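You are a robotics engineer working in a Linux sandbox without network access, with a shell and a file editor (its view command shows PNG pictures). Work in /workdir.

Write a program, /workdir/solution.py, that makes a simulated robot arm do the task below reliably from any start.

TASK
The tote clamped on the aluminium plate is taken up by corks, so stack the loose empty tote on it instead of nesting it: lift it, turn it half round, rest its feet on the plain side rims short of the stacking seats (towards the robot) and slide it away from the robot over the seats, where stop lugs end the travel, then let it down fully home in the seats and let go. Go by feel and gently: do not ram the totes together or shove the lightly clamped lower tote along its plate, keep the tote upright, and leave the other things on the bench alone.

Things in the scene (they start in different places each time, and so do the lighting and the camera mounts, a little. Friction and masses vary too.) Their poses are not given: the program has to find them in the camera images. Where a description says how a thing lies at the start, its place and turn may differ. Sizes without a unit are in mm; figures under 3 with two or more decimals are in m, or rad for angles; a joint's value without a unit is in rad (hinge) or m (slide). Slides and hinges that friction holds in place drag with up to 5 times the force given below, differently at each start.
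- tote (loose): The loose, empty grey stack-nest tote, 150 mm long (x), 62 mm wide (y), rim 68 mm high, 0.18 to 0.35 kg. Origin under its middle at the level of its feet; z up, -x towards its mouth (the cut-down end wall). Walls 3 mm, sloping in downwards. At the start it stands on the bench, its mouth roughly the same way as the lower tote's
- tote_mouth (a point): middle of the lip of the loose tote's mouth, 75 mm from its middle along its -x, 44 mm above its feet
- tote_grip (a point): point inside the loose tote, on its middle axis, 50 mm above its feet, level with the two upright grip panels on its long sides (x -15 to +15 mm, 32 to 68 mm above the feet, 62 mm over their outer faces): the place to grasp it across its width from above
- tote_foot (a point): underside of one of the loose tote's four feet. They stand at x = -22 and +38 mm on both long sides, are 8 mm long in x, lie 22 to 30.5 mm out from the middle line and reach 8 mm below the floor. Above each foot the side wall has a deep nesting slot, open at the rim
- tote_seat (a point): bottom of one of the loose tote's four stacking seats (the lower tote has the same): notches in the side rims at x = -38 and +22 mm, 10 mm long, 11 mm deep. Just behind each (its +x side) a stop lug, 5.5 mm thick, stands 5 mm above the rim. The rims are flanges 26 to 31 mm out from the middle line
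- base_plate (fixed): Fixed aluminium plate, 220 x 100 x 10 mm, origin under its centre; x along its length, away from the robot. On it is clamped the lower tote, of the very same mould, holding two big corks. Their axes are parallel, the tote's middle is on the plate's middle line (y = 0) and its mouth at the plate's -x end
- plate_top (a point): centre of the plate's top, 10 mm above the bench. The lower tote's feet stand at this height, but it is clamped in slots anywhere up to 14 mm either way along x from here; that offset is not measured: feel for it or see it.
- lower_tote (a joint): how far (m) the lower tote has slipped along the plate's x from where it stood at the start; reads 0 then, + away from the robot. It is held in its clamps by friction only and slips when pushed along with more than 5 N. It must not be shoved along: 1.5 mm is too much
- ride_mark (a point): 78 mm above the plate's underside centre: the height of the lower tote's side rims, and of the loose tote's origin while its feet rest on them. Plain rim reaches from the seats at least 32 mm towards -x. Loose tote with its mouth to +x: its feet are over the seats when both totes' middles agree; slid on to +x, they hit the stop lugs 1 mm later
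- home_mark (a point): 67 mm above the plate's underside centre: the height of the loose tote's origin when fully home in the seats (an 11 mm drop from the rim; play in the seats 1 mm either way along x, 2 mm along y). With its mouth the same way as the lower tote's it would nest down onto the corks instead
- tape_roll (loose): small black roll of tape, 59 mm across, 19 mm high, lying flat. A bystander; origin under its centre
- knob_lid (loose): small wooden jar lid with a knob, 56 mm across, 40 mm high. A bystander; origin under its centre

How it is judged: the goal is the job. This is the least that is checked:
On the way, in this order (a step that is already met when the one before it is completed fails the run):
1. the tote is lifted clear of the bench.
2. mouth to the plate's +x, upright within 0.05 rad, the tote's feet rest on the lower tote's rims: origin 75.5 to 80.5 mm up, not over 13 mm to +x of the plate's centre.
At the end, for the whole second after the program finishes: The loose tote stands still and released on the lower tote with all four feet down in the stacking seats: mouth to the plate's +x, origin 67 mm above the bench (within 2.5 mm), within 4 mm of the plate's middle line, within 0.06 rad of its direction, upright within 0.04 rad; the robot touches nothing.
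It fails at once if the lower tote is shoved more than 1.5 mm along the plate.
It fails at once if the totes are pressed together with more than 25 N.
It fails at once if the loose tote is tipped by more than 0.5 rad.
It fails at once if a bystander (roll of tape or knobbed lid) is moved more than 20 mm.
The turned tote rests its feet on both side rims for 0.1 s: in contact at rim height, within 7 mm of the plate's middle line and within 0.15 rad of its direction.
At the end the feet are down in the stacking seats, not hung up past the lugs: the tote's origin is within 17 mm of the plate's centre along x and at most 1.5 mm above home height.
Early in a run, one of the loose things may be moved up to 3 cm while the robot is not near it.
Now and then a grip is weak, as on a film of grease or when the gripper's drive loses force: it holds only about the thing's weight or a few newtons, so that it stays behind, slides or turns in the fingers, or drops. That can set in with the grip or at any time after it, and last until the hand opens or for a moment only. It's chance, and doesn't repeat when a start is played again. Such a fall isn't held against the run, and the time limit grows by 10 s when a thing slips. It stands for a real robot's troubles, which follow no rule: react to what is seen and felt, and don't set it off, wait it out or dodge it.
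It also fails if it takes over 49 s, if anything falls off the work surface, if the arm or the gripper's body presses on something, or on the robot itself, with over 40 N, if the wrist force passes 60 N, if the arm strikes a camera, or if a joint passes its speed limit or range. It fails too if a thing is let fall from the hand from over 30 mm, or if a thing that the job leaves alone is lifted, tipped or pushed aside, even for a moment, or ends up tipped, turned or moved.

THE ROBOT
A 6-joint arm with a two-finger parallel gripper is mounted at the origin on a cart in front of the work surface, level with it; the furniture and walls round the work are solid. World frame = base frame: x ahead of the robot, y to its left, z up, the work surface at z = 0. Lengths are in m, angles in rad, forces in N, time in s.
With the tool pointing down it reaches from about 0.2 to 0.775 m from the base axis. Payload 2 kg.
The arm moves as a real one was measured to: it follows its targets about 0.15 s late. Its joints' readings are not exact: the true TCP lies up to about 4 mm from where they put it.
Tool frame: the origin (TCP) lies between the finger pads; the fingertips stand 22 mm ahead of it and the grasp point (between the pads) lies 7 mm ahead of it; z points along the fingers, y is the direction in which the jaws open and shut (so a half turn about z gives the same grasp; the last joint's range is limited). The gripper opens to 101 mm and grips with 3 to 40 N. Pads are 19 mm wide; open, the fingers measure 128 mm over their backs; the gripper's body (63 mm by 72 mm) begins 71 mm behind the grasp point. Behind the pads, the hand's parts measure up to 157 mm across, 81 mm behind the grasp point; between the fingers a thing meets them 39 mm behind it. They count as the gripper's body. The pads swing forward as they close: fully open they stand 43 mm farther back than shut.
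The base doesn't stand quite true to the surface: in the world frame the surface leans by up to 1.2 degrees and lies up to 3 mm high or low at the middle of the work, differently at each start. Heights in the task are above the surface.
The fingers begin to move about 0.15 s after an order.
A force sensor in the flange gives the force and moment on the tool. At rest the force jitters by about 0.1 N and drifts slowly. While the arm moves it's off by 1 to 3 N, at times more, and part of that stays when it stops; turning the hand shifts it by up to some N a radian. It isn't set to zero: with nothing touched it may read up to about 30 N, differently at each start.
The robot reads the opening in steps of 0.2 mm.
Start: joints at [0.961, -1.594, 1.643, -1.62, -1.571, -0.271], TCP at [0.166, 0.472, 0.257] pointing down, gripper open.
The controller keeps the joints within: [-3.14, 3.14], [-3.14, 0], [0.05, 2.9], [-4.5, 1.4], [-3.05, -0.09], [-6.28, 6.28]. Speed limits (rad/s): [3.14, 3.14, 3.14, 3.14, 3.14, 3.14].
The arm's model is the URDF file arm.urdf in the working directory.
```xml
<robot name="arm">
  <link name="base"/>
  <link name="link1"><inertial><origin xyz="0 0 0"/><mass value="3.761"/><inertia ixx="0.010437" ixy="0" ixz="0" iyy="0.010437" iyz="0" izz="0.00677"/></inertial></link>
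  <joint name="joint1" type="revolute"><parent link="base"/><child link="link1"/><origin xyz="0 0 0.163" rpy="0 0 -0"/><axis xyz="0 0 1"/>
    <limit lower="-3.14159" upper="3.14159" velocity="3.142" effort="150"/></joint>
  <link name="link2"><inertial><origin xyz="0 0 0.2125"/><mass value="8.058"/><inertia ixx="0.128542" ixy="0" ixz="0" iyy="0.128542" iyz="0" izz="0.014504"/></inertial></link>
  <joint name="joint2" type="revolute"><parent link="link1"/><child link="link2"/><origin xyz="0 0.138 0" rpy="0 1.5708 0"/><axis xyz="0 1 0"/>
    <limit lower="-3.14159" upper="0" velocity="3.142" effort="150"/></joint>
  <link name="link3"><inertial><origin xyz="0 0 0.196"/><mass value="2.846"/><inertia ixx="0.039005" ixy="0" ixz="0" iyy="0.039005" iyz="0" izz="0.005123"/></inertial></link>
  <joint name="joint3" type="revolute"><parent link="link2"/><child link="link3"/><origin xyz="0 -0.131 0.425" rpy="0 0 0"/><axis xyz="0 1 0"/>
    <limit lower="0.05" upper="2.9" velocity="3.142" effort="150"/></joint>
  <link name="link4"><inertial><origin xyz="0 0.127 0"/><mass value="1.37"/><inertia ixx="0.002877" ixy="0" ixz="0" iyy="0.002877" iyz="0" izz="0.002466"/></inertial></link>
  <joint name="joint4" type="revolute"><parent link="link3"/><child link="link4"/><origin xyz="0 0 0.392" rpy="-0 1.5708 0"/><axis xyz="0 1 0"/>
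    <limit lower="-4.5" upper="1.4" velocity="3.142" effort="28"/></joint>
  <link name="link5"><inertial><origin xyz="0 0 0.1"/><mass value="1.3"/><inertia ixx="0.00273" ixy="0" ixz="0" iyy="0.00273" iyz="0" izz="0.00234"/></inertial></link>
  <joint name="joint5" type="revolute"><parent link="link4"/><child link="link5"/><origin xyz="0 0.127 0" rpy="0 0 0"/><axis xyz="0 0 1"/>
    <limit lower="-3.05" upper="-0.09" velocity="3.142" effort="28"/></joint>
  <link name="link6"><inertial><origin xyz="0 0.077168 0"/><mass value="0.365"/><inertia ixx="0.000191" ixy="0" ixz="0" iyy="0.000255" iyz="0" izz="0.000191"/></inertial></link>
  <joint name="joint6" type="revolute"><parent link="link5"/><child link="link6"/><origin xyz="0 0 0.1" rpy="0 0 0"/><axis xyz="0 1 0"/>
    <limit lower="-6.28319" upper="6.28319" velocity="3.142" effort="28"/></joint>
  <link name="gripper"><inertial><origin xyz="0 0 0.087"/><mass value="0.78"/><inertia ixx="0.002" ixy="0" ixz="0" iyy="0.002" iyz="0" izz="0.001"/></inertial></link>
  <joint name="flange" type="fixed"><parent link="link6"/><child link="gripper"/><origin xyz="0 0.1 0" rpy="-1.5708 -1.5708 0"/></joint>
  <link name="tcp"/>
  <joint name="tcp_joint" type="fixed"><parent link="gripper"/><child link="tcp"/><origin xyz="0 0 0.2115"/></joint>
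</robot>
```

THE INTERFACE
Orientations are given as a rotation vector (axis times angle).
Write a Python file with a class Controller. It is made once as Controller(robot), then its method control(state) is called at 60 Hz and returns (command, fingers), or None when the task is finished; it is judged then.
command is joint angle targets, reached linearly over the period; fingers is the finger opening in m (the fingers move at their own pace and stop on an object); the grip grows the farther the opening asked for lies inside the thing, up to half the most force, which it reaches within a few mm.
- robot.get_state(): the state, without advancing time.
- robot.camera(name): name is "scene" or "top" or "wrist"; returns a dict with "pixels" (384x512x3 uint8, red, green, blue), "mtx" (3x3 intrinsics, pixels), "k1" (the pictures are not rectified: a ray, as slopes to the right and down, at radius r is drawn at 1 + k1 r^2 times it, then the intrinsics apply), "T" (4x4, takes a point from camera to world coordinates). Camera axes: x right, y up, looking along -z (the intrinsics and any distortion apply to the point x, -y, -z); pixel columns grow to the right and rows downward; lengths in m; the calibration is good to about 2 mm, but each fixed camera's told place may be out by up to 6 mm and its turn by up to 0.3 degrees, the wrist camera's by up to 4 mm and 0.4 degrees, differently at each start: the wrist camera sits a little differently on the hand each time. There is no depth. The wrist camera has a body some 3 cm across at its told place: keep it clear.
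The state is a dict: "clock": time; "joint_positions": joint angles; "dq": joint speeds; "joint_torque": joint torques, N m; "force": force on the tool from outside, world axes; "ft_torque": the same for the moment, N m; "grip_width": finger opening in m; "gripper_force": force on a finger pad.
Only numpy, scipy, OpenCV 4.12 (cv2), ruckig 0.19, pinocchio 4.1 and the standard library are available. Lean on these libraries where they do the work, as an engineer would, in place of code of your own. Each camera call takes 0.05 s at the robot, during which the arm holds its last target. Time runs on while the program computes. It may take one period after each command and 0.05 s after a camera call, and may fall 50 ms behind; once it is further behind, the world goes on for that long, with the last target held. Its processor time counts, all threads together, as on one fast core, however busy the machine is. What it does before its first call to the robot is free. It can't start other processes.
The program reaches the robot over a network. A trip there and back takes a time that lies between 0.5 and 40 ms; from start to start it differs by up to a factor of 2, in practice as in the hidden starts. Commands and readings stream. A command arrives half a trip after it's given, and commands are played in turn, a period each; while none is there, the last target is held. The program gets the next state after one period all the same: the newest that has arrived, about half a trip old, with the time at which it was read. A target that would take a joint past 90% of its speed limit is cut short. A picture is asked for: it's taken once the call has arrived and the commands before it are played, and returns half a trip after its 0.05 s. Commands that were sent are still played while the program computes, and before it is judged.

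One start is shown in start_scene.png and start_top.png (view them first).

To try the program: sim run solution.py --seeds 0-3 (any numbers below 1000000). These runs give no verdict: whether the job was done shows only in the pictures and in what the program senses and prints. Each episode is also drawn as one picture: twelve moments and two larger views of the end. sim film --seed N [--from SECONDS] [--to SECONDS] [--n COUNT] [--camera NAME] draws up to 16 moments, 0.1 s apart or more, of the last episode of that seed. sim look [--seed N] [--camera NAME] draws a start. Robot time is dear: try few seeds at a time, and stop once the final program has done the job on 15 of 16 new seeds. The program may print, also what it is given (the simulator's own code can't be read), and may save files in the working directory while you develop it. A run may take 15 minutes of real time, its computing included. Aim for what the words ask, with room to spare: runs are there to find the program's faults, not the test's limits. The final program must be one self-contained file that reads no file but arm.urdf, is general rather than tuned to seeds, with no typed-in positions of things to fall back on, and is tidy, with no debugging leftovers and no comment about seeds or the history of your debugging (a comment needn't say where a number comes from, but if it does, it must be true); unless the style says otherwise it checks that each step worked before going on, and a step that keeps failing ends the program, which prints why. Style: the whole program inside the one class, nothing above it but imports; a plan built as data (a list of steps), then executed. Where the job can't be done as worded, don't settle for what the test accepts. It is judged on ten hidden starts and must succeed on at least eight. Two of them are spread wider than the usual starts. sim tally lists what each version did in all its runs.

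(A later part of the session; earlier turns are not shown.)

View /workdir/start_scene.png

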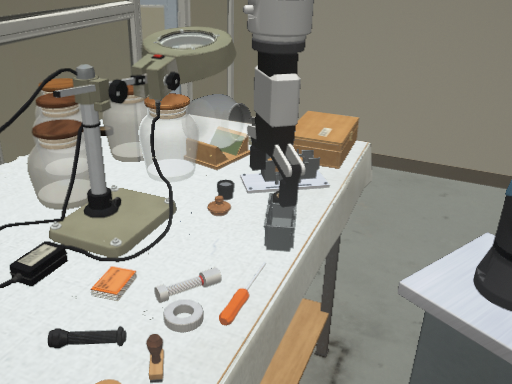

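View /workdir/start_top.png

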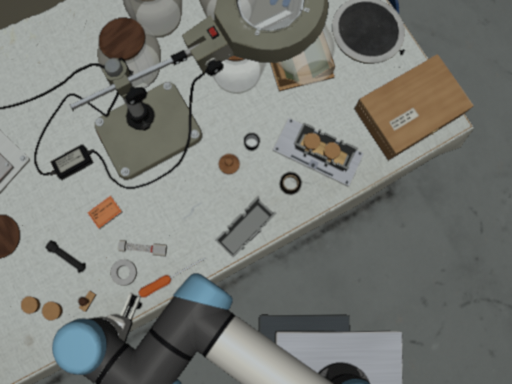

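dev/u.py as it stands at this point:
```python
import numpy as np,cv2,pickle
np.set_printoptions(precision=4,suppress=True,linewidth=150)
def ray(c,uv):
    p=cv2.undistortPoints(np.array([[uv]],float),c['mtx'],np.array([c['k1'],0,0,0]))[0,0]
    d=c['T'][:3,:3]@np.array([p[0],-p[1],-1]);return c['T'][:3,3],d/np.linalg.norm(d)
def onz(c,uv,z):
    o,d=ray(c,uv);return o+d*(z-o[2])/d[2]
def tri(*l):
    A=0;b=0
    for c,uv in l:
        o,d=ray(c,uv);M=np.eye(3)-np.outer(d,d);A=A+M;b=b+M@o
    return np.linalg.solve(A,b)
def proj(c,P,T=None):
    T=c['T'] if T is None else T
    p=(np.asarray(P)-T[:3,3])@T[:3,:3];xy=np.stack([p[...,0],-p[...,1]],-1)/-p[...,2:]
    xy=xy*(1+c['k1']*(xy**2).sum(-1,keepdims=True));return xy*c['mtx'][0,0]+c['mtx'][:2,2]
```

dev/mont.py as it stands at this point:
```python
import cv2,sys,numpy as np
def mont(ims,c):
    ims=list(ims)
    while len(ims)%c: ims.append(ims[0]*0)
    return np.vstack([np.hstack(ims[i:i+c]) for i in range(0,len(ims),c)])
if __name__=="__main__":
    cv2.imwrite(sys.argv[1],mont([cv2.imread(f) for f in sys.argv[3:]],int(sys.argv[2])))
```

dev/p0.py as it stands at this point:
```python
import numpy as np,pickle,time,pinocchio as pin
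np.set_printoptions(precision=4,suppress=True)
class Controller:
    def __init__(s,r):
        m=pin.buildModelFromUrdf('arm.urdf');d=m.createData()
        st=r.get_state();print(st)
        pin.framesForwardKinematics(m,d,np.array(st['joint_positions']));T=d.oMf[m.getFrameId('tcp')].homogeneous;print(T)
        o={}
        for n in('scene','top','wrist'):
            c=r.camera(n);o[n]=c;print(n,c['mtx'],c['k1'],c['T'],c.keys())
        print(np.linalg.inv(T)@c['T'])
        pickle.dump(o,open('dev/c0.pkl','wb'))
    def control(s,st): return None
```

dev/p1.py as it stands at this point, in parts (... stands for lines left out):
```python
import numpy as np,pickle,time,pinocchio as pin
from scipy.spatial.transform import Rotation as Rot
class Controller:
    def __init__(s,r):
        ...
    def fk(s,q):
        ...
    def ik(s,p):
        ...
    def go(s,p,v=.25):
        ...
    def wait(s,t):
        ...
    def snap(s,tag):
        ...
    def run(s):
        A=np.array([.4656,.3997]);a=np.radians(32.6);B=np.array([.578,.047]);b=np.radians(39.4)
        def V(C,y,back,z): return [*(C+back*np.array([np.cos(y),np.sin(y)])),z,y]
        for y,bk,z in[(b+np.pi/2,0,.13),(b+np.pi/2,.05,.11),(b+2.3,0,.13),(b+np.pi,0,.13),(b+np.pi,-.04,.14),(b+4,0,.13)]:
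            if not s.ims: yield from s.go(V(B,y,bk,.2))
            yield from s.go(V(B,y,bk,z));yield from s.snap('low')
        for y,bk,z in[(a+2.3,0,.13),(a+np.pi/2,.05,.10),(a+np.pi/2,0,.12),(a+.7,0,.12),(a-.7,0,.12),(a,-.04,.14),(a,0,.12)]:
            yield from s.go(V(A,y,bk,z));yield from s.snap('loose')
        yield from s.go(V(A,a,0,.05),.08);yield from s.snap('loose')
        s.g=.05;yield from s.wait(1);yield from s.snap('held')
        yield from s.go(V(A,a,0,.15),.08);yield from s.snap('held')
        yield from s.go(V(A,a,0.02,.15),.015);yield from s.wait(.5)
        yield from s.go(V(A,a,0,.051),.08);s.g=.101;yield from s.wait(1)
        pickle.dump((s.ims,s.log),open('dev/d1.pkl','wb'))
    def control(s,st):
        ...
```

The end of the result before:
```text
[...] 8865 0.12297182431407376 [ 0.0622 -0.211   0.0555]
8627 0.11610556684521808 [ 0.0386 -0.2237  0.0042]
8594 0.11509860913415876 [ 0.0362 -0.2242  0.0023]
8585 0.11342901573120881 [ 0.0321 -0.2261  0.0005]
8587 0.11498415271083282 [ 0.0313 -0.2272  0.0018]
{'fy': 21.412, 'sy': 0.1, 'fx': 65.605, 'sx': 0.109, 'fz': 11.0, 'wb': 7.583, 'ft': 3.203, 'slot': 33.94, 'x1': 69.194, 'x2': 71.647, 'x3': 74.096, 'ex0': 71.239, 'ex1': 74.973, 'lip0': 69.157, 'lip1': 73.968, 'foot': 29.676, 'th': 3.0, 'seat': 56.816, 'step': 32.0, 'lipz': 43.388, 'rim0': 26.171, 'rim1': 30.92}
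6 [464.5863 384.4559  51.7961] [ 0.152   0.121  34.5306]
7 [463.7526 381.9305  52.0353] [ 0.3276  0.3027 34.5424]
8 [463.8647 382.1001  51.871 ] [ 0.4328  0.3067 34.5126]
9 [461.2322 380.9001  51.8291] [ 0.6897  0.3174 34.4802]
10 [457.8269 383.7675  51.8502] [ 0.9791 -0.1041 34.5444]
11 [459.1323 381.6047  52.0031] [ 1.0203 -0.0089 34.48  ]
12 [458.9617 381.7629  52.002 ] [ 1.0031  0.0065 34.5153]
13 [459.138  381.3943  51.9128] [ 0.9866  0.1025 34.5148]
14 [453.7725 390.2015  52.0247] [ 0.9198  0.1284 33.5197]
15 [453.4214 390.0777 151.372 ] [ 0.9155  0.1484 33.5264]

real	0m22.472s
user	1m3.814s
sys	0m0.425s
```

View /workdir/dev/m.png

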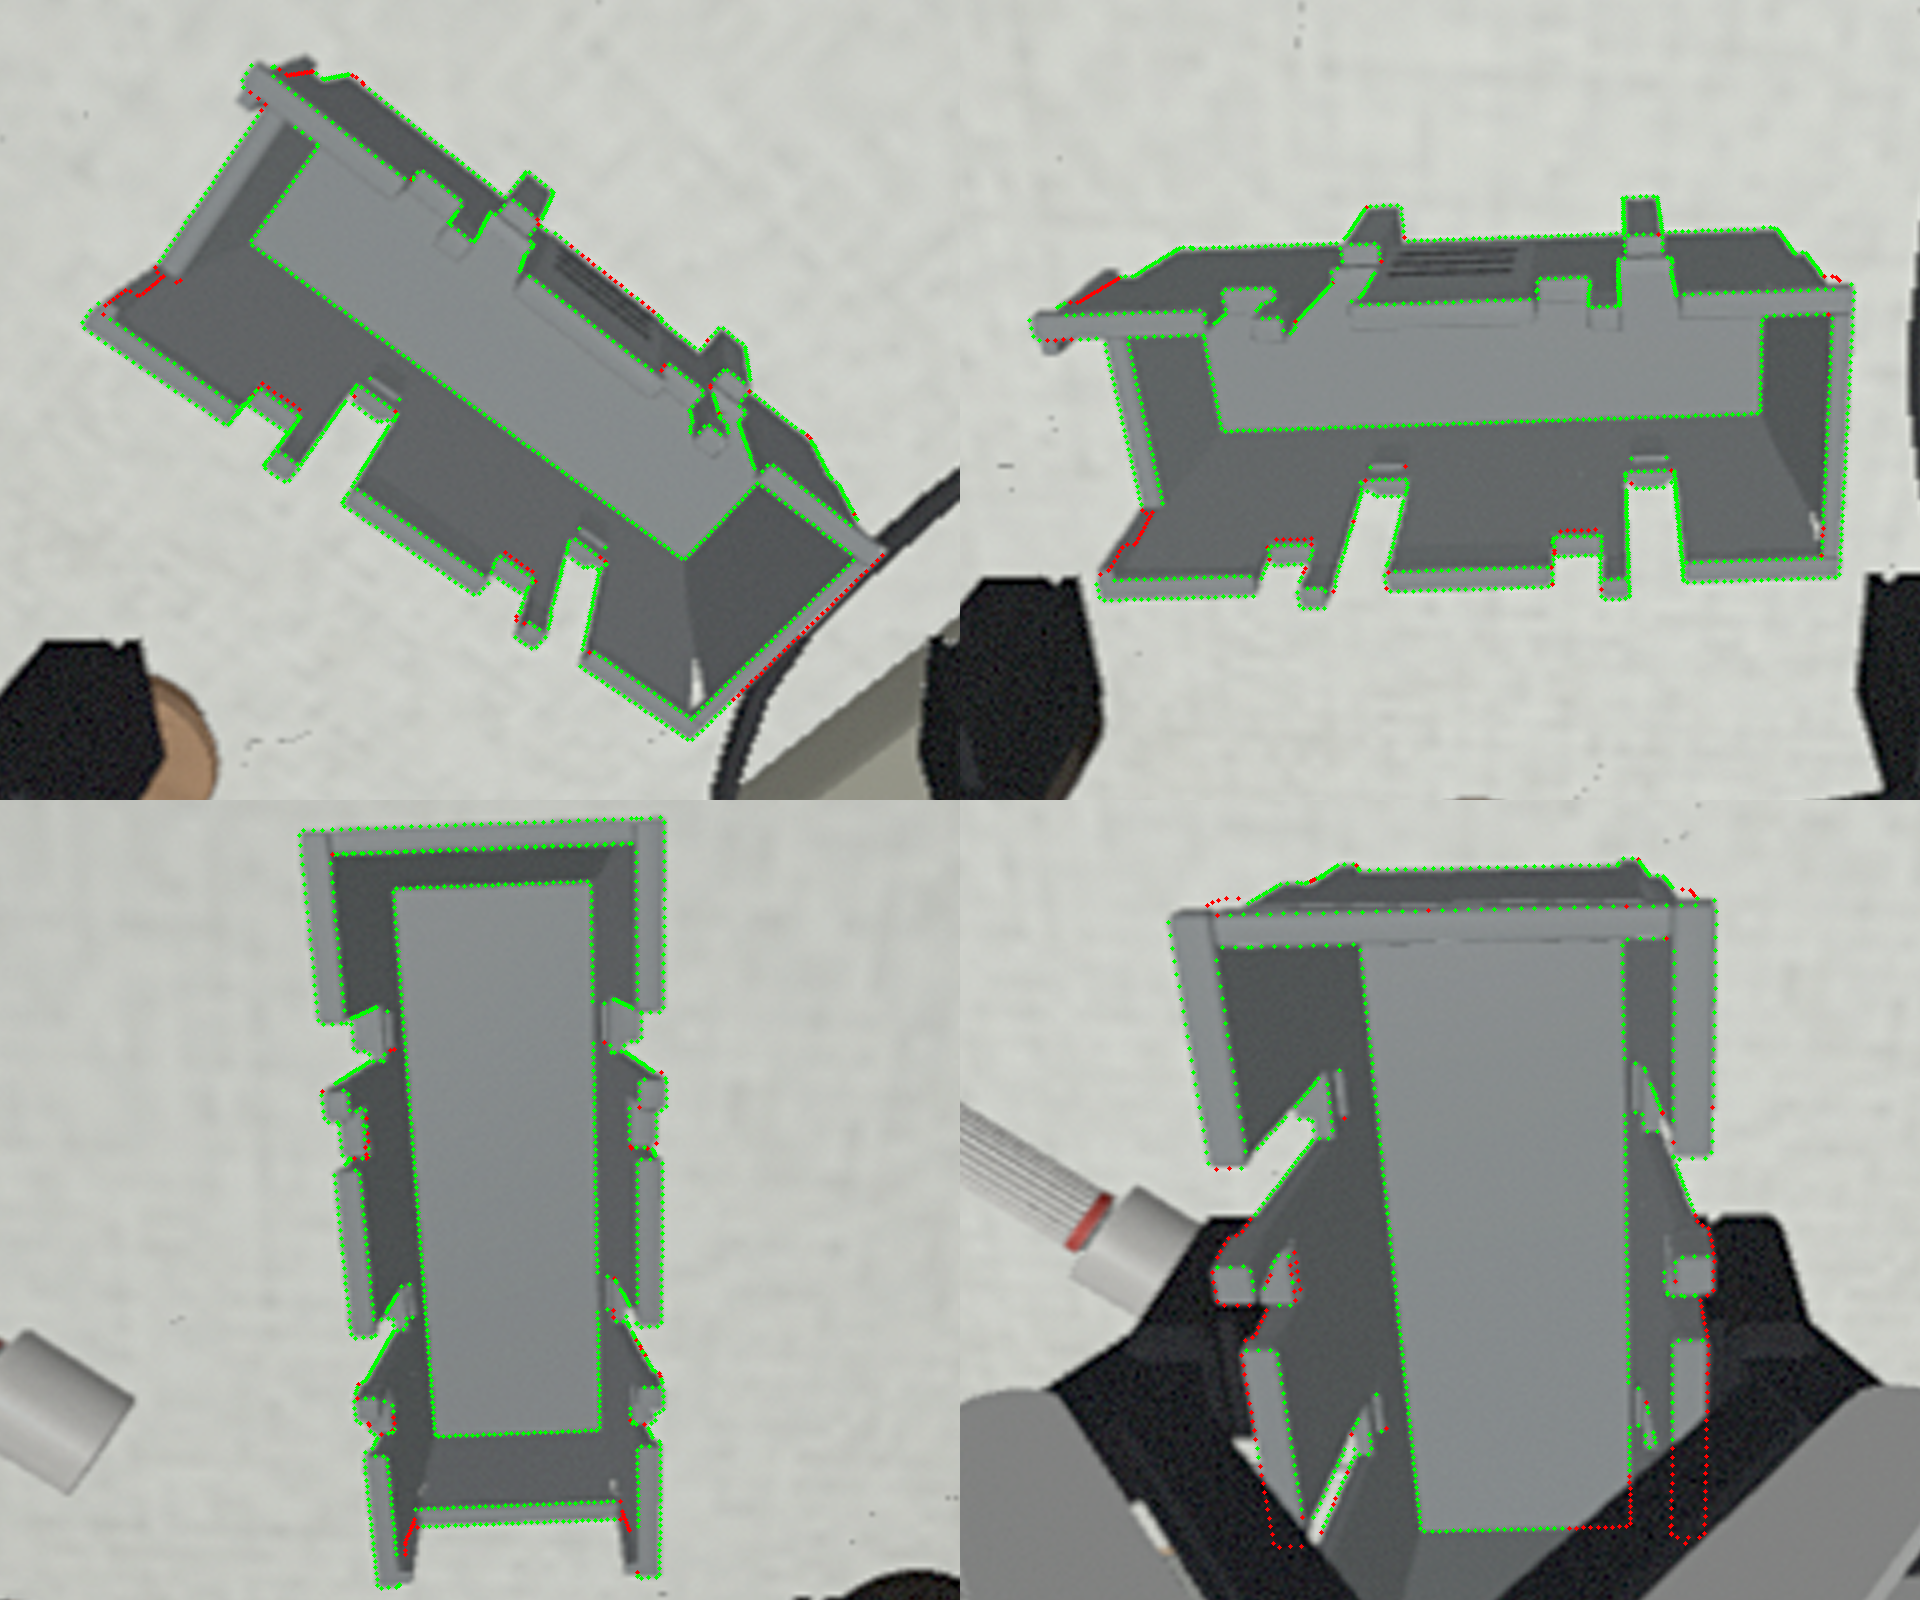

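```bash
cd /workdir; cat > solution.py <<'E'
import itertools
from collections import deque, namedtuple

import cv2
import numpy as np
import pinocchio as pin
import ruckig
from scipy.optimize import least_squares
from scipy.spatial.transform import Rotation


class Controller:
    """Stacks the loose tote, turned half round, on the clamped one.

    The top camera finds both totes roughly. A solid model of the mould is then fitted to the edges in wrist
    pictures, of the held tote too, so that camera and arm errors cancel between the two totes. Rims, lugs and
    seats are found by feel.

    Poses are 4x4 matrices. The "hand" frame lies at the TCP with z up and x towards the wrist camera, parallel
    to the frame of a held tote. Whatever takes time is a generator that yields once per control period.
    """

    class Failed(Exception):
        """A step did not have its intended result."""

    Step = namedtuple("Step", "name action remedy resume")

    DT = 1 / 60
    TRIES = 3
    YAW_RANGE = (-4.6, 5.5)     # headings of the hand that keep the last joint in range

    RIM = 0.068                 # heights of the upper tote over the lower one: on the rims, and home
    HOME = 0.057
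    PLATE = 0.010
    WIDTH = 0.062
    PLAY = 0.001                # from the middle of the seats to the lugs
    SHORT = 0.015               # the feet land this far short of the seats
    CARRY = 0.086               # height over the lower tote at which the feet clear its lugs
    GRIP_HEIGHT = 0.048         # of the TCP over the tote's feet
    VIEW = (-0.02, 0.0, 0.125)  # place of the hand, over a tote, from which all of the tote is seen
    OPEN, SHUT = 0.101, 0.050

    TOUCH = 1.0                 # forces: first contact, resting on the rims, sliding, too much
    REST = 3.0
    RIDE = 2.0
    JAM = 3.5

    def __init__(self, robot):
        cv2.setNumThreads(1)
        self.robot = robot
        self.arm = pin.buildModelFromUrdf("arm.urdf")
        self.arm_data = self.arm.createData()
        self.tcp_frame = self.arm.getFrameId("tcp")
        self.flip = np.diag([1.0, -1.0, -1.0, 1.0])
        self.build_mould()

        self.state = robot.get_state()
        self.wrenches = deque(maxlen=12)
        self.zero = np.zeros(6)
        self.joints = np.array(self.state["joint_positions"])
        self.fingers = self.OPEN
        self.parked = self.target = self.hand_at(self.joints)
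        self.mount_error = np.eye(4)
        self.lower = self.loose = None      # the totes in the world, as last seen standing
        self.held = None                    # the loose tote in the hand
        self.lower_measured = False
        self.rim_level = self.RIM           # height of the rims as felt
        self.job = self.execute(self.make_plan())

    def control(self, state):
        self.state = state
        self.wrenches.append(np.r_[state["force"], state["ft_torque"]])
        try:
            next(self.job)
        except StopIteration:
            return None
        return self.joints, self.fingers

    # ---------------------------------------------------------------- plan

    def make_plan(self):
        """The steps in order, each with what to do if it fails and the step to resume from after that."""
        return [
            self.Step("survey", self.survey, self.park, "survey"),
            self.Step("measure lower", self.measure_lower, self.park, "survey"),
            self.Step("measure loose", self.measure_loose, self.park, "survey"),
            self.Step("grasp", self.grasp, self.let_go, "measure loose"),
            self.Step("lift", self.lift, self.put_down, "measure loose"),
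            self.Step("carry", self.carry, self.put_down, "measure loose"),
            self.Step("land", self.land, self.back_off, "carry"),
            self.Step("slide", self.slide, self.back_off, "carry"),
            self.Step("seat", self.seat, self.back_off, "carry"),
            self.Step("release", self.release, self.let_go, "inspect"),
            self.Step("inspect", self.inspect, self.let_go, "measure loose"),
        ]

    def execute(self, plan):
        names = [step.name for step in plan]
        failures = dict.fromkeys(names, 0)
        index = 0
        while index < len(plan):
            step = plan[index]
            try:
                yield from step.action()
                index += 1
                continue
            except self.Failed as reason:
                print(f"{self.state['clock']:.1f} s: '{step.name}' failed: {reason}")
            failures[step.name] += 1
            try:
                if failures[step.name] >= self.TRIES:
                    raise self.Failed(f"'{step.name}' keeps failing")
                yield from step.remedy()
            except self.Failed as reason:
                print(f"Giving up: {reason}")
                return
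            index = names.index(step.resume)
        print(f"{self.state['clock']:.1f} s: the tote is stacked")

    # ---------------------------------------------------------------- steps

    def survey(self):
        """Find the totes roughly in the top camera's picture."""
        yield
        lower, self.loose = self.find_totes(self.picture("top"))
        if not self.lower_measured:
            self.lower = lower
        if self.lower is None or self.loose is None:
            raise self.Failed("the top camera does not show both totes")

    def measure_lower(self):
        """Look from the side, then with the heading for stacking; the pair also calibrates the camera's mount."""
        if self.lower_measured:
            return
        views = []
        for turn in (np.pi / 2, np.pi):
            yield from self.move(self.lower @ self.pose(yaw=turn) @ self.pose(*self.VIEW))
            yield from self.settle()
            picture = self.picture("wrist")
            self.lower = self.locate(picture, self.lower)
            views.append((picture["T"], np.linalg.inv(picture["T"]) @ self.lower))

        def misfit(x):
            mount, tote = pin.exp6(x[:6]).homogeneous, self.lower @ pin.exp6(x[6:]).homogeneous
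            errors = [self.offset(tote, camera @ mount @ seen) / np.repeat([0.0002, 0.002], 3)
                      for camera, seen in views]
            return np.concatenate(errors + [x[:6] / np.repeat([0.003, 0.005], 3)])

        result = least_squares(misfit, np.zeros(12), method="lm")
        if np.abs(result.fun).max() > 5:
            raise self.Failed("the two views of the lower tote disagree")
        self.mount_error = pin.exp6(result.x[:6]).homogeneous
        self.lower = self.lower @ pin.exp6(result.x[6:]).homogeneous
        self.lower_measured = True

    def measure_loose(self):
        """Hover over the loose tote until it is seen from straight above."""
        for _ in range(self.TRIES):
            expected = self.loose
            yield from self.move(expected @ self.pose(*self.VIEW))
            yield from self.settle()
            self.loose = self.locate(self.picture("wrist"), expected)
            change = self.offset(expected, self.loose)
            if np.linalg.norm(change[:2]) < 0.02 and abs(change[5]) < 0.3:
                return
        raise self.Failed("the loose tote is never where it was last seen")

    def grasp(self):
        yield from self.move(self.loose @ self.pose(z=self.GRIP_HEIGHT + 0.03))
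        self.tare()
        yield from self.move(self.loose @ self.pose(z=self.GRIP_HEIGHT), speed=0.08, check=self.check_free)
        yield from self.move_fingers(self.WIDTH + 0.006, 0.12)
        yield from self.move_fingers(self.SHUT, 0.05)
        yield from self.wait(0.25)
        self.check_grip()
        self.held = np.linalg.inv(self.hand()) @ self.loose

    def lift(self):
        """Raise the tote, first a little to see that it comes along, then to carrying height."""
        yield from self.move(self.pose(z=0.012) @ self.target, speed=0.06, check=self.check_carry)
        yield from self.settle()
        if self.measure_held() > 0.005:
            raise self.Failed("the tote slips in the fingers")
        yield from self.rise()

    def carry(self):
        """Turn the tote and bring it to rest just over the plain rims."""
        yield from self.move(self.hand_for(self.pose(-self.SHORT, 0, self.CARRY)), check=self.check_carry)
        yield from self.settle()
        self.measure_held()
        slip = self.offset(self.pose(z=-self.GRIP_HEIGHT), self.held)
        if abs(slip[2]) > 0.018 or abs(slip[4]) > 0.2:
            raise self.Failed("the tote has slipped too far in the fingers")
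        hover = self.pose(-self.SHORT, 0, self.RIM + 0.003)
        yield from self.move(self.hand_for(hover), speed=0.04, check=self.check_carry)
        yield from self.settle()

    def land(self):
        """Feel down for the rims and let them take about the tote's weight."""
        if self.measure_held() > 0.002:
            raise self.Failed("the tote slips in the fingers")
        yield from self.wait(0.2)
        self.tare()
        while self.load()[2] < self.TOUCH:
            if self.place()[2] < self.RIM - 0.003:
                raise self.Failed("the rims are not felt")
            yield from self.creep(z=-0.003)
        for _ in range(36):
            yield from self.creep(z=self.press(self.REST))
        self.rim_level = self.place()[2]
        if self.load()[2] < self.TOUCH or abs(self.rim_level - self.RIM) > 0.0025:
            raise self.Failed("the feet do not rest at the height of the rims")

    def slide(self):
        """Ride along the rims, slowly over the seats, until the lugs push back; then ease off them."""
        for _ in range(round(8 / self.DT)):
            along, _, height = self.place()[:3]
            load = self.load()
            if along > -self.PLAY and -load[0] > self.TOUCH + 0.8 * max(load[2], 0):
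                break
            if -load[0] > self.JAM:
                raise self.Failed("the tote catches on the rims")
            if along > self.PLAY + 0.002 or height < self.rim_level - 0.003:
                raise self.Failed("the lugs are not felt")
            speed = np.interp(along, [-0.005, -0.002], [0.007, 0.0015])
            yield from self.creep(x=speed, z=self.press(self.RIDE))
        else:
            raise self.Failed("the slide does not come to an end")
        ahead = self.place(self.target)[0] - along
        back = self.pose(*(-(ahead + self.PLAY) * self.lower[:3, 0]))
        yield from self.move(back @ self.target, speed=0.01, check=self.check_grip)
        yield from self.wait(0.2)

    def seat(self):
        """Let the feet down into the seats, giving way sideways, until the seats carry the tote."""
        floor = self.rim_level - self.RIM + self.HOME
        carried = 0
        while carried < 12:
            load, gap = self.load(), self.place()[2] - floor
            if gap < -0.003:
                raise self.Failed("the seats' bottoms are not felt")
            carried = carried + 1 if load[2] > self.TOUCH else 0
            sink = self.press(self.REST) if carried else -np.interp(gap, [0.002, 0.005], [0.0025, 0.008])
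            sideways = 0.0005 * (load[:2] - np.clip(load[:2], -0.5, 0.5))
            yield from self.creep(*sideways, sink)
        self.measure_held()
        if self.place()[2] > self.HOME + 0.002:
            raise self.Failed("the feet hang up above the seats")

    def release(self):
        self.loose = self.hand() @ self.held
        yield from self.let_go()
        if self.state["grip_width"] < self.WIDTH + 0.01:
            raise self.Failed("the fingers do not open")

    def inspect(self):
        yield from self.settle()
        self.loose = self.locate(self.picture("wrist"), self.loose)
        error = self.offset(self.lower @ self.pose(z=self.HOME, yaw=np.pi), self.loose)
        if np.any(np.abs(error) > [0.003, 0.0035, 0.002, 0.025, 0.025, 0.05]):
            raise self.Failed("the tote does not stand home in the seats")

    # ---------------------------------------------------------------- remedies

    def park(self):
        """Take the arm out of the top camera's view."""
        yield from self.move(self.parked)
        yield from self.settle()

    def let_go(self):
        yield from self.move_fingers(self.WIDTH + 0.006, 0.05)
        yield from self.move_fingers(self.OPEN, 0.12)
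        yield from self.wait(0.2)
        self.held = None
        yield from self.move(self.loose @ self.pose(*self.VIEW), speed=0.15)

    def rise(self):
        """Raise the held tote straight up to carrying height."""
        missing = max(self.CARRY - self.place(self.target)[2], 0)
        yield from self.move(self.pose(z=missing) @ self.target, speed=0.15, check=self.check_carry)

    def back_off(self):
        if self.gripping():
            yield from self.rise()

    def put_down(self):
        """Stand the tote where it was picked up, to grip it anew; if it has fallen, look for it under the hand."""
        if self.gripping():
            goal = self.loose @ np.linalg.inv(self.held)
            yield from self.move(self.pose(z=max(self.target[2, 3] - goal[2, 3], 0)) @ goal)
            yield from self.move(goal, speed=0.08)
        else:
            hand = self.hand()
            self.loose = self.pose(hand[0, 3], hand[1, 3], 0, self.heading(hand))
        yield from self.let_go()

    # ---------------------------------------------------------------- touch

    def tare(self):
        self.zero = np.mean(self.wrenches, axis=0)

    def load(self):
        """Smoothed force and moment on the tool since the last tare, in the lower tote's axes."""
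        wrench = np.mean(list(self.wrenches)[-4:], axis=0) - self.zero
        return (wrench.reshape(2, 3) @ self.lower[:3, :3]).ravel()

    def press(self, force):
        """Vertical speed that brings the load on the feet towards the given force."""
        return np.clip(0.0003 * (self.load()[2] - force), -0.003, 0.003)

    def gripping(self):
        return abs(self.state["grip_width"] - self.WIDTH) < 0.004

    def check_grip(self):
        if not self.gripping():
            raise self.Failed("the tote is not between the fingers")

    def check_free(self):
        if np.linalg.norm(self.load()[:3]) > 15:
            raise self.Failed("something is in the way")

    def check_carry(self):
        self.check_grip()

    def place(self, hand=None):
        """Offset of the held tote from the lower one, not counting the half turn."""
        hand = self.hand() if hand is None else hand
        return self.offset(self.lower, hand @ self.held @ self.pose(yaw=np.pi))

    def hand_for(self, place):
        """Pose of the hand that puts the held tote, turned half round, at a pose in the lower tote's frame."""
        return self.lower @ place @ self.pose(yaw=np.pi) @ np.linalg.inv(self.held)

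    # ---------------------------------------------------------------- motion

    @staticmethod
    def pose(x=0.0, y=0.0, z=0.0, yaw=0.0):
        return pin.SE3(pin.rpy.rpyToMatrix(0.0, 0.0, float(yaw)), np.array([x, y, z], float)).homogeneous

    @staticmethod
    def heading(pose):
        return np.arctan2(pose[1, 0], pose[0, 0])

    @staticmethod
    def offset(frame, pose):
        """Position and rotation vector of a pose in another frame."""
        relative = np.linalg.inv(frame) @ pose
        return np.r_[relative[:3, 3], pin.log3(relative[:3, :3])]

    def hand_at(self, joints):
        pin.framesForwardKinematics(self.arm, self.arm_data, np.asarray(joints))
        return self.arm_data.oMf[self.tcp_frame].homogeneous @ self.flip

    def hand(self):
        return self.hand_at(self.state["joint_positions"])

    def command(self, target):
        """Set the joint targets for a pose of the hand close to the last one."""
        self.target = target
        for _ in range(3):
            error = self.offset(self.hand_at(self.joints) @ self.flip, target @ self.flip)
            jacobian = pin.computeFrameJacobian(self.arm, self.arm_data, self.joints, self.tcp_frame)
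            self.joints = self.joints + np.linalg.solve(jacobian, error)

    def move(self, goal, speed=0.35, check=None):
        """Move the hand in a straight line. If the check fails on the way, brake and pass the failure on."""
        if not 0.2 < np.hypot(*goal[:2, 3]) < 0.79:
            raise self.Failed("the place is out of reach")
        start, end = (np.r_[p[:3, 3], Rotation.from_matrix(p[:3, :3]).as_euler("XYZ")] for p in (self.target, goal))
        turns = 2 * np.pi * np.arange(-1, 2)
        start[5] = min(start[5] + turns, key=lambda yaw: abs(yaw - self.joints[0] + self.joints[5]))
        end[5] = min((yaw for yaw in end[5] + turns if self.YAW_RANGE[0] < yaw < self.YAW_RANGE[1]),
                     key=lambda yaw: abs(yaw - start[5]))

        planner, now, then = ruckig.Ruckig(6, self.DT), ruckig.InputParameter(6), ruckig.OutputParameter(6)
        now.current_position, now.target_position = start.tolist(), end.tolist()
        now.max_velocity = [speed] * 3 + [0.4, 0.4, 1.8]
        now.max_acceleration = [0.8] * 3 + [2.0, 2.0, 4.0]
        now.max_jerk = [6.0] * 3 + [15.0, 15.0, 25.0]
        now.synchronization = ruckig.Synchronization.Phase
        failure, moving = None, True
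        while moving:
            moving = planner.update(now, then) == ruckig.Result.Working
            then.pass_to_input(now)
            point = np.array(then.new_position)
            self.command(pin.SE3(Rotation.from_euler("XYZ", point[3:]).as_matrix(), point[:3]).homogeneous)
            yield
            if check and not failure:
                try:
                    check()
                except self.Failed as reason:
                    failure = reason
                    now.control_interface = ruckig.ControlInterface.Velocity
        if failure:
            raise failure

    def creep(self, x=0.0, y=0.0, z=0.0):
        """Move the held tote for one period at a velocity given in the lower tote's axes."""
        self.check_grip()
        self.command(self.pose(*(self.lower[:3, :3] @ [x, y, z] * self.DT)) @ self.target)
        yield

    def move_fingers(self, opening, speed):
        periods = round(abs(opening - self.fingers) / speed / self.DT)
        for self.fingers in np.linspace(self.fingers, opening, periods + 2):
            yield

    def wait(self, seconds):
        for _ in range(round(seconds / self.DT)):
            yield

    def settle(self):
        """Wait for the arm to catch up with its target."""
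        yield from self.wait(0.2)
        for _ in range(30):
            if np.abs(self.state["dq"]).max() < 0.004:
                return
            yield

    # ---------------------------------------------------------------- pictures

    def picture(self, name):
        """A camera's picture, with brightness relative to the bench and a mask of what is cork-coloured."""
        picture = dict(self.robot.camera(name))
        if name == "wrist":
            picture["T"] = picture["T"] @ self.mount_error
        colour = picture["pixels"].astype(np.float32)
        colour /= np.percentile(colour[::4, ::4], 80, axis=(0, 1)).astype(np.float32)
        red, _, blue = cv2.split(cv2.blur(colour, (3, 3)))
        picture["grey"] = cv2.cvtColor(colour, cv2.COLOR_RGB2GRAY)
        picture["cork"] = (red > 1.5 * blue + 0.04).astype(np.float32)
        return picture

    @staticmethod
    def project(picture, frame, points):
        """Pixels of points (any leading shape) given in a frame."""
        to_camera = np.linalg.inv(picture["T"]) @ frame
        x, y, z = np.moveaxis(points @ to_camera[:3, :3].T + to_camera[:3, 3], -1, 0)
        right, down = -x / z, y / z
        stretch, mtx = 1 + picture["k1"] * (right ** 2 + down ** 2), picture["mtx"]
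        return np.stack([mtx[0, 0] * stretch * right + mtx[0, 2], mtx[1, 1] * stretch * down + mtx[1, 2]], -1)

    @staticmethod
    def sample(image, pixels, interpolation=cv2.INTER_LINEAR):
        return cv2.remap(image, pixels.astype(np.float32), None, interpolation)

    def find_totes(self, picture):
        """Rough poses (or None) of the lower and loose tote: dark outlines of a tote's size, with and without cork."""
        cell = 0.003
        axis = np.arange(-0.5, 0.5, cell)
        grid = np.dstack([*np.meshgrid(axis, axis), np.zeros((len(axis), len(axis)))])
        eye, backwards = picture["T"][:3, 3], picture["T"][:3, 2]
        plane = self.pose(*(eye - backwards * (eye[2] - 0.75 * self.RIM) / backwards[2]))
        maps = self.sample(np.dstack([picture["grey"], picture["cork"]]), self.project(picture, plane, grid))
        maps[..., 0] = np.minimum(maps[..., 0], 0.9)

        def patch(image, length, width, x=0.0, y=0.0):
            mean = cv2.blur(image, (round(length / cell) | 1, round(width / cell) | 1))
            return np.roll(mean, (-round(y / cell), -round(x / cell)), (0, 1))

        scores, poses = [0.1, 0.1], [None, None]
        for yaw in np.radians(np.arange(-30, 150, 6)):
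            turn = self.pose(yaw=yaw)
            turned = grid[..., :2] @ turn[:2, :2].T
            grey, cork = cv2.split(self.sample(maps, (turned - axis[0]) / cell))
            around = [patch(grey, 0.07, 0.009, x, y) for x in (-0.036, 0.036) for y in (-0.045, 0.045)]
            around += [patch(grey, 0.009, 0.05, x) for x in (-0.087, 0.087)]
            inside = [patch(grey, 0.045, 0.057, x) for x in (-0.051, 0, 0.051)]
            contrast = (np.mean(around, 0) + np.min(around, 0)) / 2 - np.max(inside, 0)
            filled = [patch(cork, 0.05, 0.033, x) for x in (-0.03, 0.03)]
            for k, (fits, height) in enumerate([(np.min(filled, 0) > 0.3, self.PLATE), (np.max(filled, 0) < 0.1, 0)]):
                _, score, _, (column, row) = cv2.minMaxLoc(contrast * fits)
                if score > scores[k]:
                    scores[k], poses[k] = score, self.pose(*(plane[:2, 3] + turned[row, column]), height, yaw)
        return poses

    def build_mould(self):
        """The tote as sheared boxes, and points along their edges.

        Rows are x, y and z ranges in mm and the lean in x and y. Sizes that the task does not give were measured
        in wrist pictures.
        """
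        walls = [(-69.2, 69.2, 7.6, 34), (-71.7, -27.5, 34, 57), (-16.5, 32.5, 34, 57), (43.5, 71.7, 34, 66)]
        walls += [(a, b, 57, 66) for a, b in [(-71.7, -43), (-33, -27.5), (-16.5, 17), (27, 32.5)]]
        flanges = [(-75, -43, 65, 68), (-16.5, 17, 65, 68), (43.5, 75, 65, 68),     # rims
                   (-33, -27.5, 65, 73), (27, 32.5, 65, 73),                        # lugs
                   (-43, -33, 54, 57), (17, 27, 54, 57)]                            # seats
        side = [(a, b, 20.3 + 0.1 * low, 23.3 + 0.1 * low, low, high, 0, 0.1) for a, b, low, high in walls]
        side += [(a, b, 26, 31, low, high, 0, 0) for a, b, low, high in flanges]
        side += [(-26, -18, 22, 30.5, 0, 30, 0, 0), (34, 42, 22, 30.5, 0, 30, 0, 0),    # feet
                 (-15, 15, 27, 31, 32, 66, 0, 0),                                       # grip panel
                 (-75, -71, 24, 30, 36, 66, 0, 0)]                                      # post beside the mouth
        rows = side + [(a, b, -d, -c, low, high, 0, -lean) for a, b, c, d, low, high, _, lean in side]
        rows += [(-65.6, 65.6, -21.4, 21.4, 8, 11, 0, 0),                                           # floor
                 (65.3, 68.3, -24.5, 24.5, 8, 66, 0.11, 0), (71, 75, -26, 26, 65, 68, 0, 0),        # end wall
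                 (-68.3, -65.3, -24.5, 24.5, 8, 42, -0.11, 0), (-74, -69, -25, 25, 41, 43.5, 0, 0)]  # mouth
        rows = np.array(rows, float)
        half = (rows[:, 1:6:2] - rows[:, 0:6:2]) / 2000
        axes = half[:, None, :] * np.eye(3)
        axes[:, :2, 2] = rows[:, 6:] * half[:, 2:]
        self.box_centres = rows[:, 0:6:2] / 1000 + axes.sum(2)
        self.to_boxes = np.linalg.inv(axes)

        points, tangents = [], []
        for centre, box in zip(self.box_centres, axes):
            for k, a, b in itertools.product(range(3), (-1, 1), (-1, 1)):
                length = 2 * np.linalg.norm(box[:, k])
                count = max(1, round(length / (0.006 if k == 2 else 0.0025)))
                for t in (2 * np.arange(count) + 1) / count - 1:
                    points.append(centre + box @ np.roll([t, a, b], k))
                    tangents.append(2 * box[:, k] / length)
        self.edge_points, self.edge_tangents = np.array(points), np.array(tangents)

    def cast(self, eye, points):
        """Where rays first meet the mould (1 = at their point), and the shade: 0 wall, 1 upward face, 2 missed."""
        origin = np.einsum("bij,bj->ib", self.to_boxes, eye - self.box_centres)[..., None].astype(np.float32)
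        ray = self.to_boxes.transpose(1, 0, 2).astype(np.float32) @ (points - eye).T.astype(np.float32)
        ray[ray == 0] = 1e-9
        middle, reach = -origin / ray, 1 / np.abs(ray)
        enter = middle - reach
        depth = enter.max(0)
        depth[depth > (middle + reach).min(0)] = np.inf
        first = depth.argmin(0), np.arange(len(points))
        return depth[first], np.where(np.isinf(depth[first]), 2, enter[2][first] == depth[first])

    def visible_edges(self, picture, tote):
        """Points of the mould that show as clean edges, and their normals in the picture, from dark to light."""
        eye = (np.linalg.inv(tote) @ picture["T"])[:3, 3]
        seen = self.cast(eye, self.edge_points)[0] > 0.999
        points, tangents = self.edge_points[seen], self.edge_tangents[seen]
        across = np.cross(tangents, points - eye)
        pixel_size = np.linalg.norm(points - eye, axis=1) / picture["mtx"][0, 0]
        across *= (pixel_size / np.linalg.norm(across, axis=1))[:, None]
        left, right, far_left, far_right = (self.cast(eye, points + n * across)[1] for n in (0.3, -0.3, 2, -2))
        pixels = self.project(picture, tote, points)
        lighter = (self.project(picture, tote, points + across) - pixels) * (left - right)[:, None]
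        normals = (self.project(picture, tote, points + 1e-4 * tangents) - pixels)[:, ::-1] * [1, -1]
        normals *= (np.sign((normals * lighter).sum(1)) / np.linalg.norm(normals, axis=1))[:, None]
        clean = (left != right) & (left == far_left) & (right == far_right)
        return points[clean], normals[clean]

    def find_edges(self, picture, pixels, normals, reach):
        """Distance along each normal to the steepest rise, if one is found, and if cork and fingers leave it clear."""
        steps = np.arange(-reach - 1, reach + 1.01, 0.25)
        lines = pixels[:, None] + normals[:, None] * steps[:, None]
        grey = self.sample(picture["grey"], lines, cv2.INTER_CUBIC)
        rise = grey[:, 6:] - grey[:, :-6]
        best = rise[:, 1:-1].argmax(1) + 1
        before, peak, after = (rise[np.arange(len(best)), best + k] for k in (-1, 0, 1))
        distance = steps[best + 3] + 0.125 * (before - after) / np.minimum(before - 2 * peak + after, -1e-6)
        clear = (grey.min(1) > 0.08) & (self.sample(picture["cork"], lines).max(1) < 0.5)
        return distance, clear & (peak > 0.04) & (peak >= before) & (peak >= after), clear

    def fit(self, picture, tote, reaches=(5, 3, 2, 1.5)):
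        """Refine a tote's pose on the picture's edges. Also gives the share of edges that then agree."""
        for reach in reaches:
            points, normals = self.visible_edges(picture, tote)
            if len(points) < 80:
                return tote, 0.0
            for _ in range(2):
                pixels = self.project(picture, tote, points)
                distance, found, clear = self.find_edges(picture, pixels, normals, reach)
                if found.sum() < 80:
                    return tote, 0.0

                def misfit(x):
                    moved = self.project(picture, tote @ pin.exp6(x).homogeneous, points) - pixels
                    return ((moved * normals).sum(1) - distance)[found]

                result = least_squares(misfit, np.zeros(6), loss="cauchy", f_scale=0.2 * reach,
                                       x_scale=np.repeat([0.005, 0.05], 3), max_nfev=6)
                tote = tote @ pin.exp6(result.x).homogeneous
        return tote, (np.abs(result.fun) < 0.6).sum() / clear.sum()

    def search(self, picture, tote, turns, shifts):
        """Of all the turns and shifts of a pose, the one whose edges lie best on the picture's."""
        smooth = cv2.GaussianBlur(picture["grey"], (0, 0), 1.5)
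        slope = np.dstack(np.gradient(smooth)[::-1])
        slope /= np.linalg.norm(slope, axis=2, keepdims=True) + 0.02
        points, normals = (a[::4] for a in self.visible_edges(picture, tote))
        candidates = []
        for turn in turns:
            moved = points @ turn[:3, :3].T + turn[:3, 3] + shifts[:, None]
            score = (self.sample(slope, self.project(picture, tote, moved)) * normals).sum((1, 2))
            candidates.append((score.max(), tote @ self.pose(*shifts[score.argmax()]) @ turn))
        return max(candidates, key=lambda candidate: candidate[0])[1]

    def locate(self, picture, guess):
        """Pose of a standing tote within some centimetres of a guess, with its mouth at either end."""
        tote, agreement = self.fit(picture, guess)
        if agreement < 0.8:
            span = np.arange(-0.048, 0.049, 0.004)
            shifts = np.array(list(itertools.product(span, span, [0])))
            turns = [self.pose(yaw=yaw) for yaw in np.linspace(-0.3, 0.3, 11)]
            fits = [self.fit(picture, self.search(picture, guess @ self.pose(yaw=end), turns, shifts))
                    for end in (0, np.pi)]
            tote, agreement = max(fits + [(tote, agreement)], key=lambda fit: fit[1])
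        if agreement < 0.65:
            raise self.Failed("the wrist camera shows no upright tote where one is expected")
        return tote

    def measure_held(self):
        """Update the tote's pose in the hand. Gives about how far its feet are from where they were thought to be."""
        picture, hand = self.picture("wrist"), self.hand()
        expected = hand @ self.held
        tote, agreement = self.fit(picture, expected, (4, 1.5))
        if agreement < 0.75:
            shifts = np.array(list(itertools.product(np.arange(-0.016, 0.017, 0.002), [0],
                                                     np.arange(-0.03, 0.015, 0.002))))
            pivot = self.pose(z=self.GRIP_HEIGHT)
            turns = [pivot @ pin.exp6(np.array([0, 0, 0, 0, pitch, 0])).homogeneous @ np.linalg.inv(pivot)
                     for pitch in np.linspace(-0.4, 0.4, 17)]
            tote, agreement = self.fit(picture, self.search(picture, expected, turns, shifts))
        if agreement < 0.55:
            raise self.Failed("the tote is not seen in the hand")
        self.held = np.linalg.inv(hand) @ tote
        change = self.offset(expected, tote)
        return np.linalg.norm(change[:3]) + 0.03 * np.linalg.norm(change[3:])
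E
cat > dev/off.py <<'E'
import sys,os,time;sys.path[:0]=['/workdir','/workdir/dev'];os.chdir('/workdir')
from u import *
from mont import mont
from solution import Controller
class R:
    def get_state(s):return dict(joint_positions=[0.961, -1.594, 1.643, -1.62, -1.571, -0.271])
    def camera(s,n):return s.c
r=R();c=Controller(r)
f0=c.fit
def fit(*a):
    t=time.process_time();o=f0(*a);print('   fit %.2f in %.2fs'%(o[1],time.process_time()-t));return o
c.fit=fit
E
for s in $(seq 12 35); do sim look --seed $s --camera top >/dev/null; done
cat > dev/t1.py <<'E'
from off import *
o=pickle.load(open('dev/c0.pkl','rb'));out=[]
print('rod',tri((o['scene'],(40,99)),(o['top'],(83,112.5))),tri((o['scene'],(102,94)),(o['top'],(146,101))))
for i in [*range(1,13),*range(14,38)]:
    im=cv2.imread(f'pics/look_{i}.png');r.c=dict(o['top'],pixels=im[...,::-1].copy());t=time.process_time();p=c.picture('top');P=c.find_totes(p);t=time.process_time()-t
    for T,col in zip(P,[(0,0,255),(0,255,0)]):
        if T is not None:cv2.polylines(im,[c.project(p,T,np.array([[-.075,-.031,.068],[.075,-.031,.068],[.075,.031,.068],[-.075,.031,.068]])).round().astype('i4')],True,col)
    out.append(im[60:290,110:410])
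print(t);cv2.imwrite('dev/m.png',mont(out,6))
ims,log=pickle.load(open('dev/d1.pkl','rb'))
for i,m in enumerate(ims[:13]):
    r.c=m;t=time.process_time()
    try:print(i,c.offset(np.eye(4),c.locate(c.picture('wrist'),c.pose(.578,.047,.01,.69) if i<6 else c.pose(.4656,.3997,0,.57))),time.process_time()-t)
    except c.Failed as e:print(e)
for m in ims[14:]:
    r.c=m;c.hand=lambda:m['tcp']@c.flip;c.held=c.pose(z=-.048);print(c.measure_held(),c.offset(np.eye(4),c.held))
E
OPENBLAS_NUM_THREADS=1 python3 dev/t1.py
```

View /workdir/dev/m.png

```text
rod [0.6237 0.5956 0.3253] [0.6543 0.4669 0.3009]
0.12902221999999952
   fit 0.95 in 0.04s
0 [0.581  0.0414 0.0078 0.0065 0.0065 0.7497] 0.04971557000000004
   fit 0.95 in 0.04s
1 [0.581  0.041  0.0076 0.0064 0.0046 0.7502] 0.039808254999999626
   fit 0.95 in 0.04s
2 [0.5818 0.0438 0.008  0.0034 0.0004 0.7503] 0.039508164999999984
   fit 0.40 in 0.04s
   fit 0.92 in 0.04s
   fit 0.43 in 0.04s
3 [ 0.58    0.0463  0.0084  0.0058 -0.0007  0.7499] 0.20167678800000033
   fit 0.37 in 0.04s
   fit 0.93 in 0.04s
   fit 0.52 in 0.04s
4 [ 0.58    0.0466  0.0085  0.0065 -0.0024  0.7497] 0.19669872600000016
   fit 0.93 in 0.03s
5 [ 0.5773  0.0472  0.0082  0.0139 -0.0054  0.7482] 0.03579871300000015
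   fit 0.31 in 0.04s
   fit 0.94 in 0.03s
   fit 0.49 in 0.04s
6 [0.4645 0.3845 0.0018 0.002  0.003  0.6032] 0.18456854099999997
   fit 0.00 in 0.04s
   fit 0.97 in 0.04s
   fit 0.50 in 0.04s
7 [0.4635 0.3819 0.0019 0.0039 0.0075 0.6028] 0.19986977699999997
   fit 0.11 in 0.04s
   fit 0.98 in 0.03s
   fit 0.54 in 0.04s
8 [0.4635 0.3821 0.0017 0.005  0.0083 0.602 ] 0.19759140599999991
   fit 0.00 in 0.00s
   fit 0.95 in 0.04s
   fit 0.56 in 0.04s
9 [0.4606 0.3812 0.0017 0.0104 0.0097 0.6016] 0.15457616999999946
   fit 0.12 in 0.04s
   fit 0.97 in 0.04s
   fit 0.48 in 0.04s
10 [0.4573 0.3845 0.0017 0.0158 0.0062 0.6037] 0.1993382669999999
   fit 0.00 in 0.00s
   fit 0.97 in 0.04s
   fit 0.64 in 0.04s
11 [0.4587 0.3823 0.0022 0.0173 0.0064 0.6019] 0.17036610499999938
   fit 0.00 in 0.00s
   fit 0.94 in 0.04s
   fit 0.66 in 0.04s
12 [0.4583 0.3824 0.0018 0.0171 0.0067 0.6027] 0.15689187999999987
   fit 0.40 in 0.02s
   fit 0.91 in 0.04s
0.01629383401230823 [-0.0156 -0.0008 -0.0483  0.0153  0.0044  0.0152]
   fit 0.41 in 0.02s
   fit 0.91 in 0.04s
0.016217005053198275 [-0.0155 -0.0008 -0.0484  0.0151  0.003   0.0155]
```

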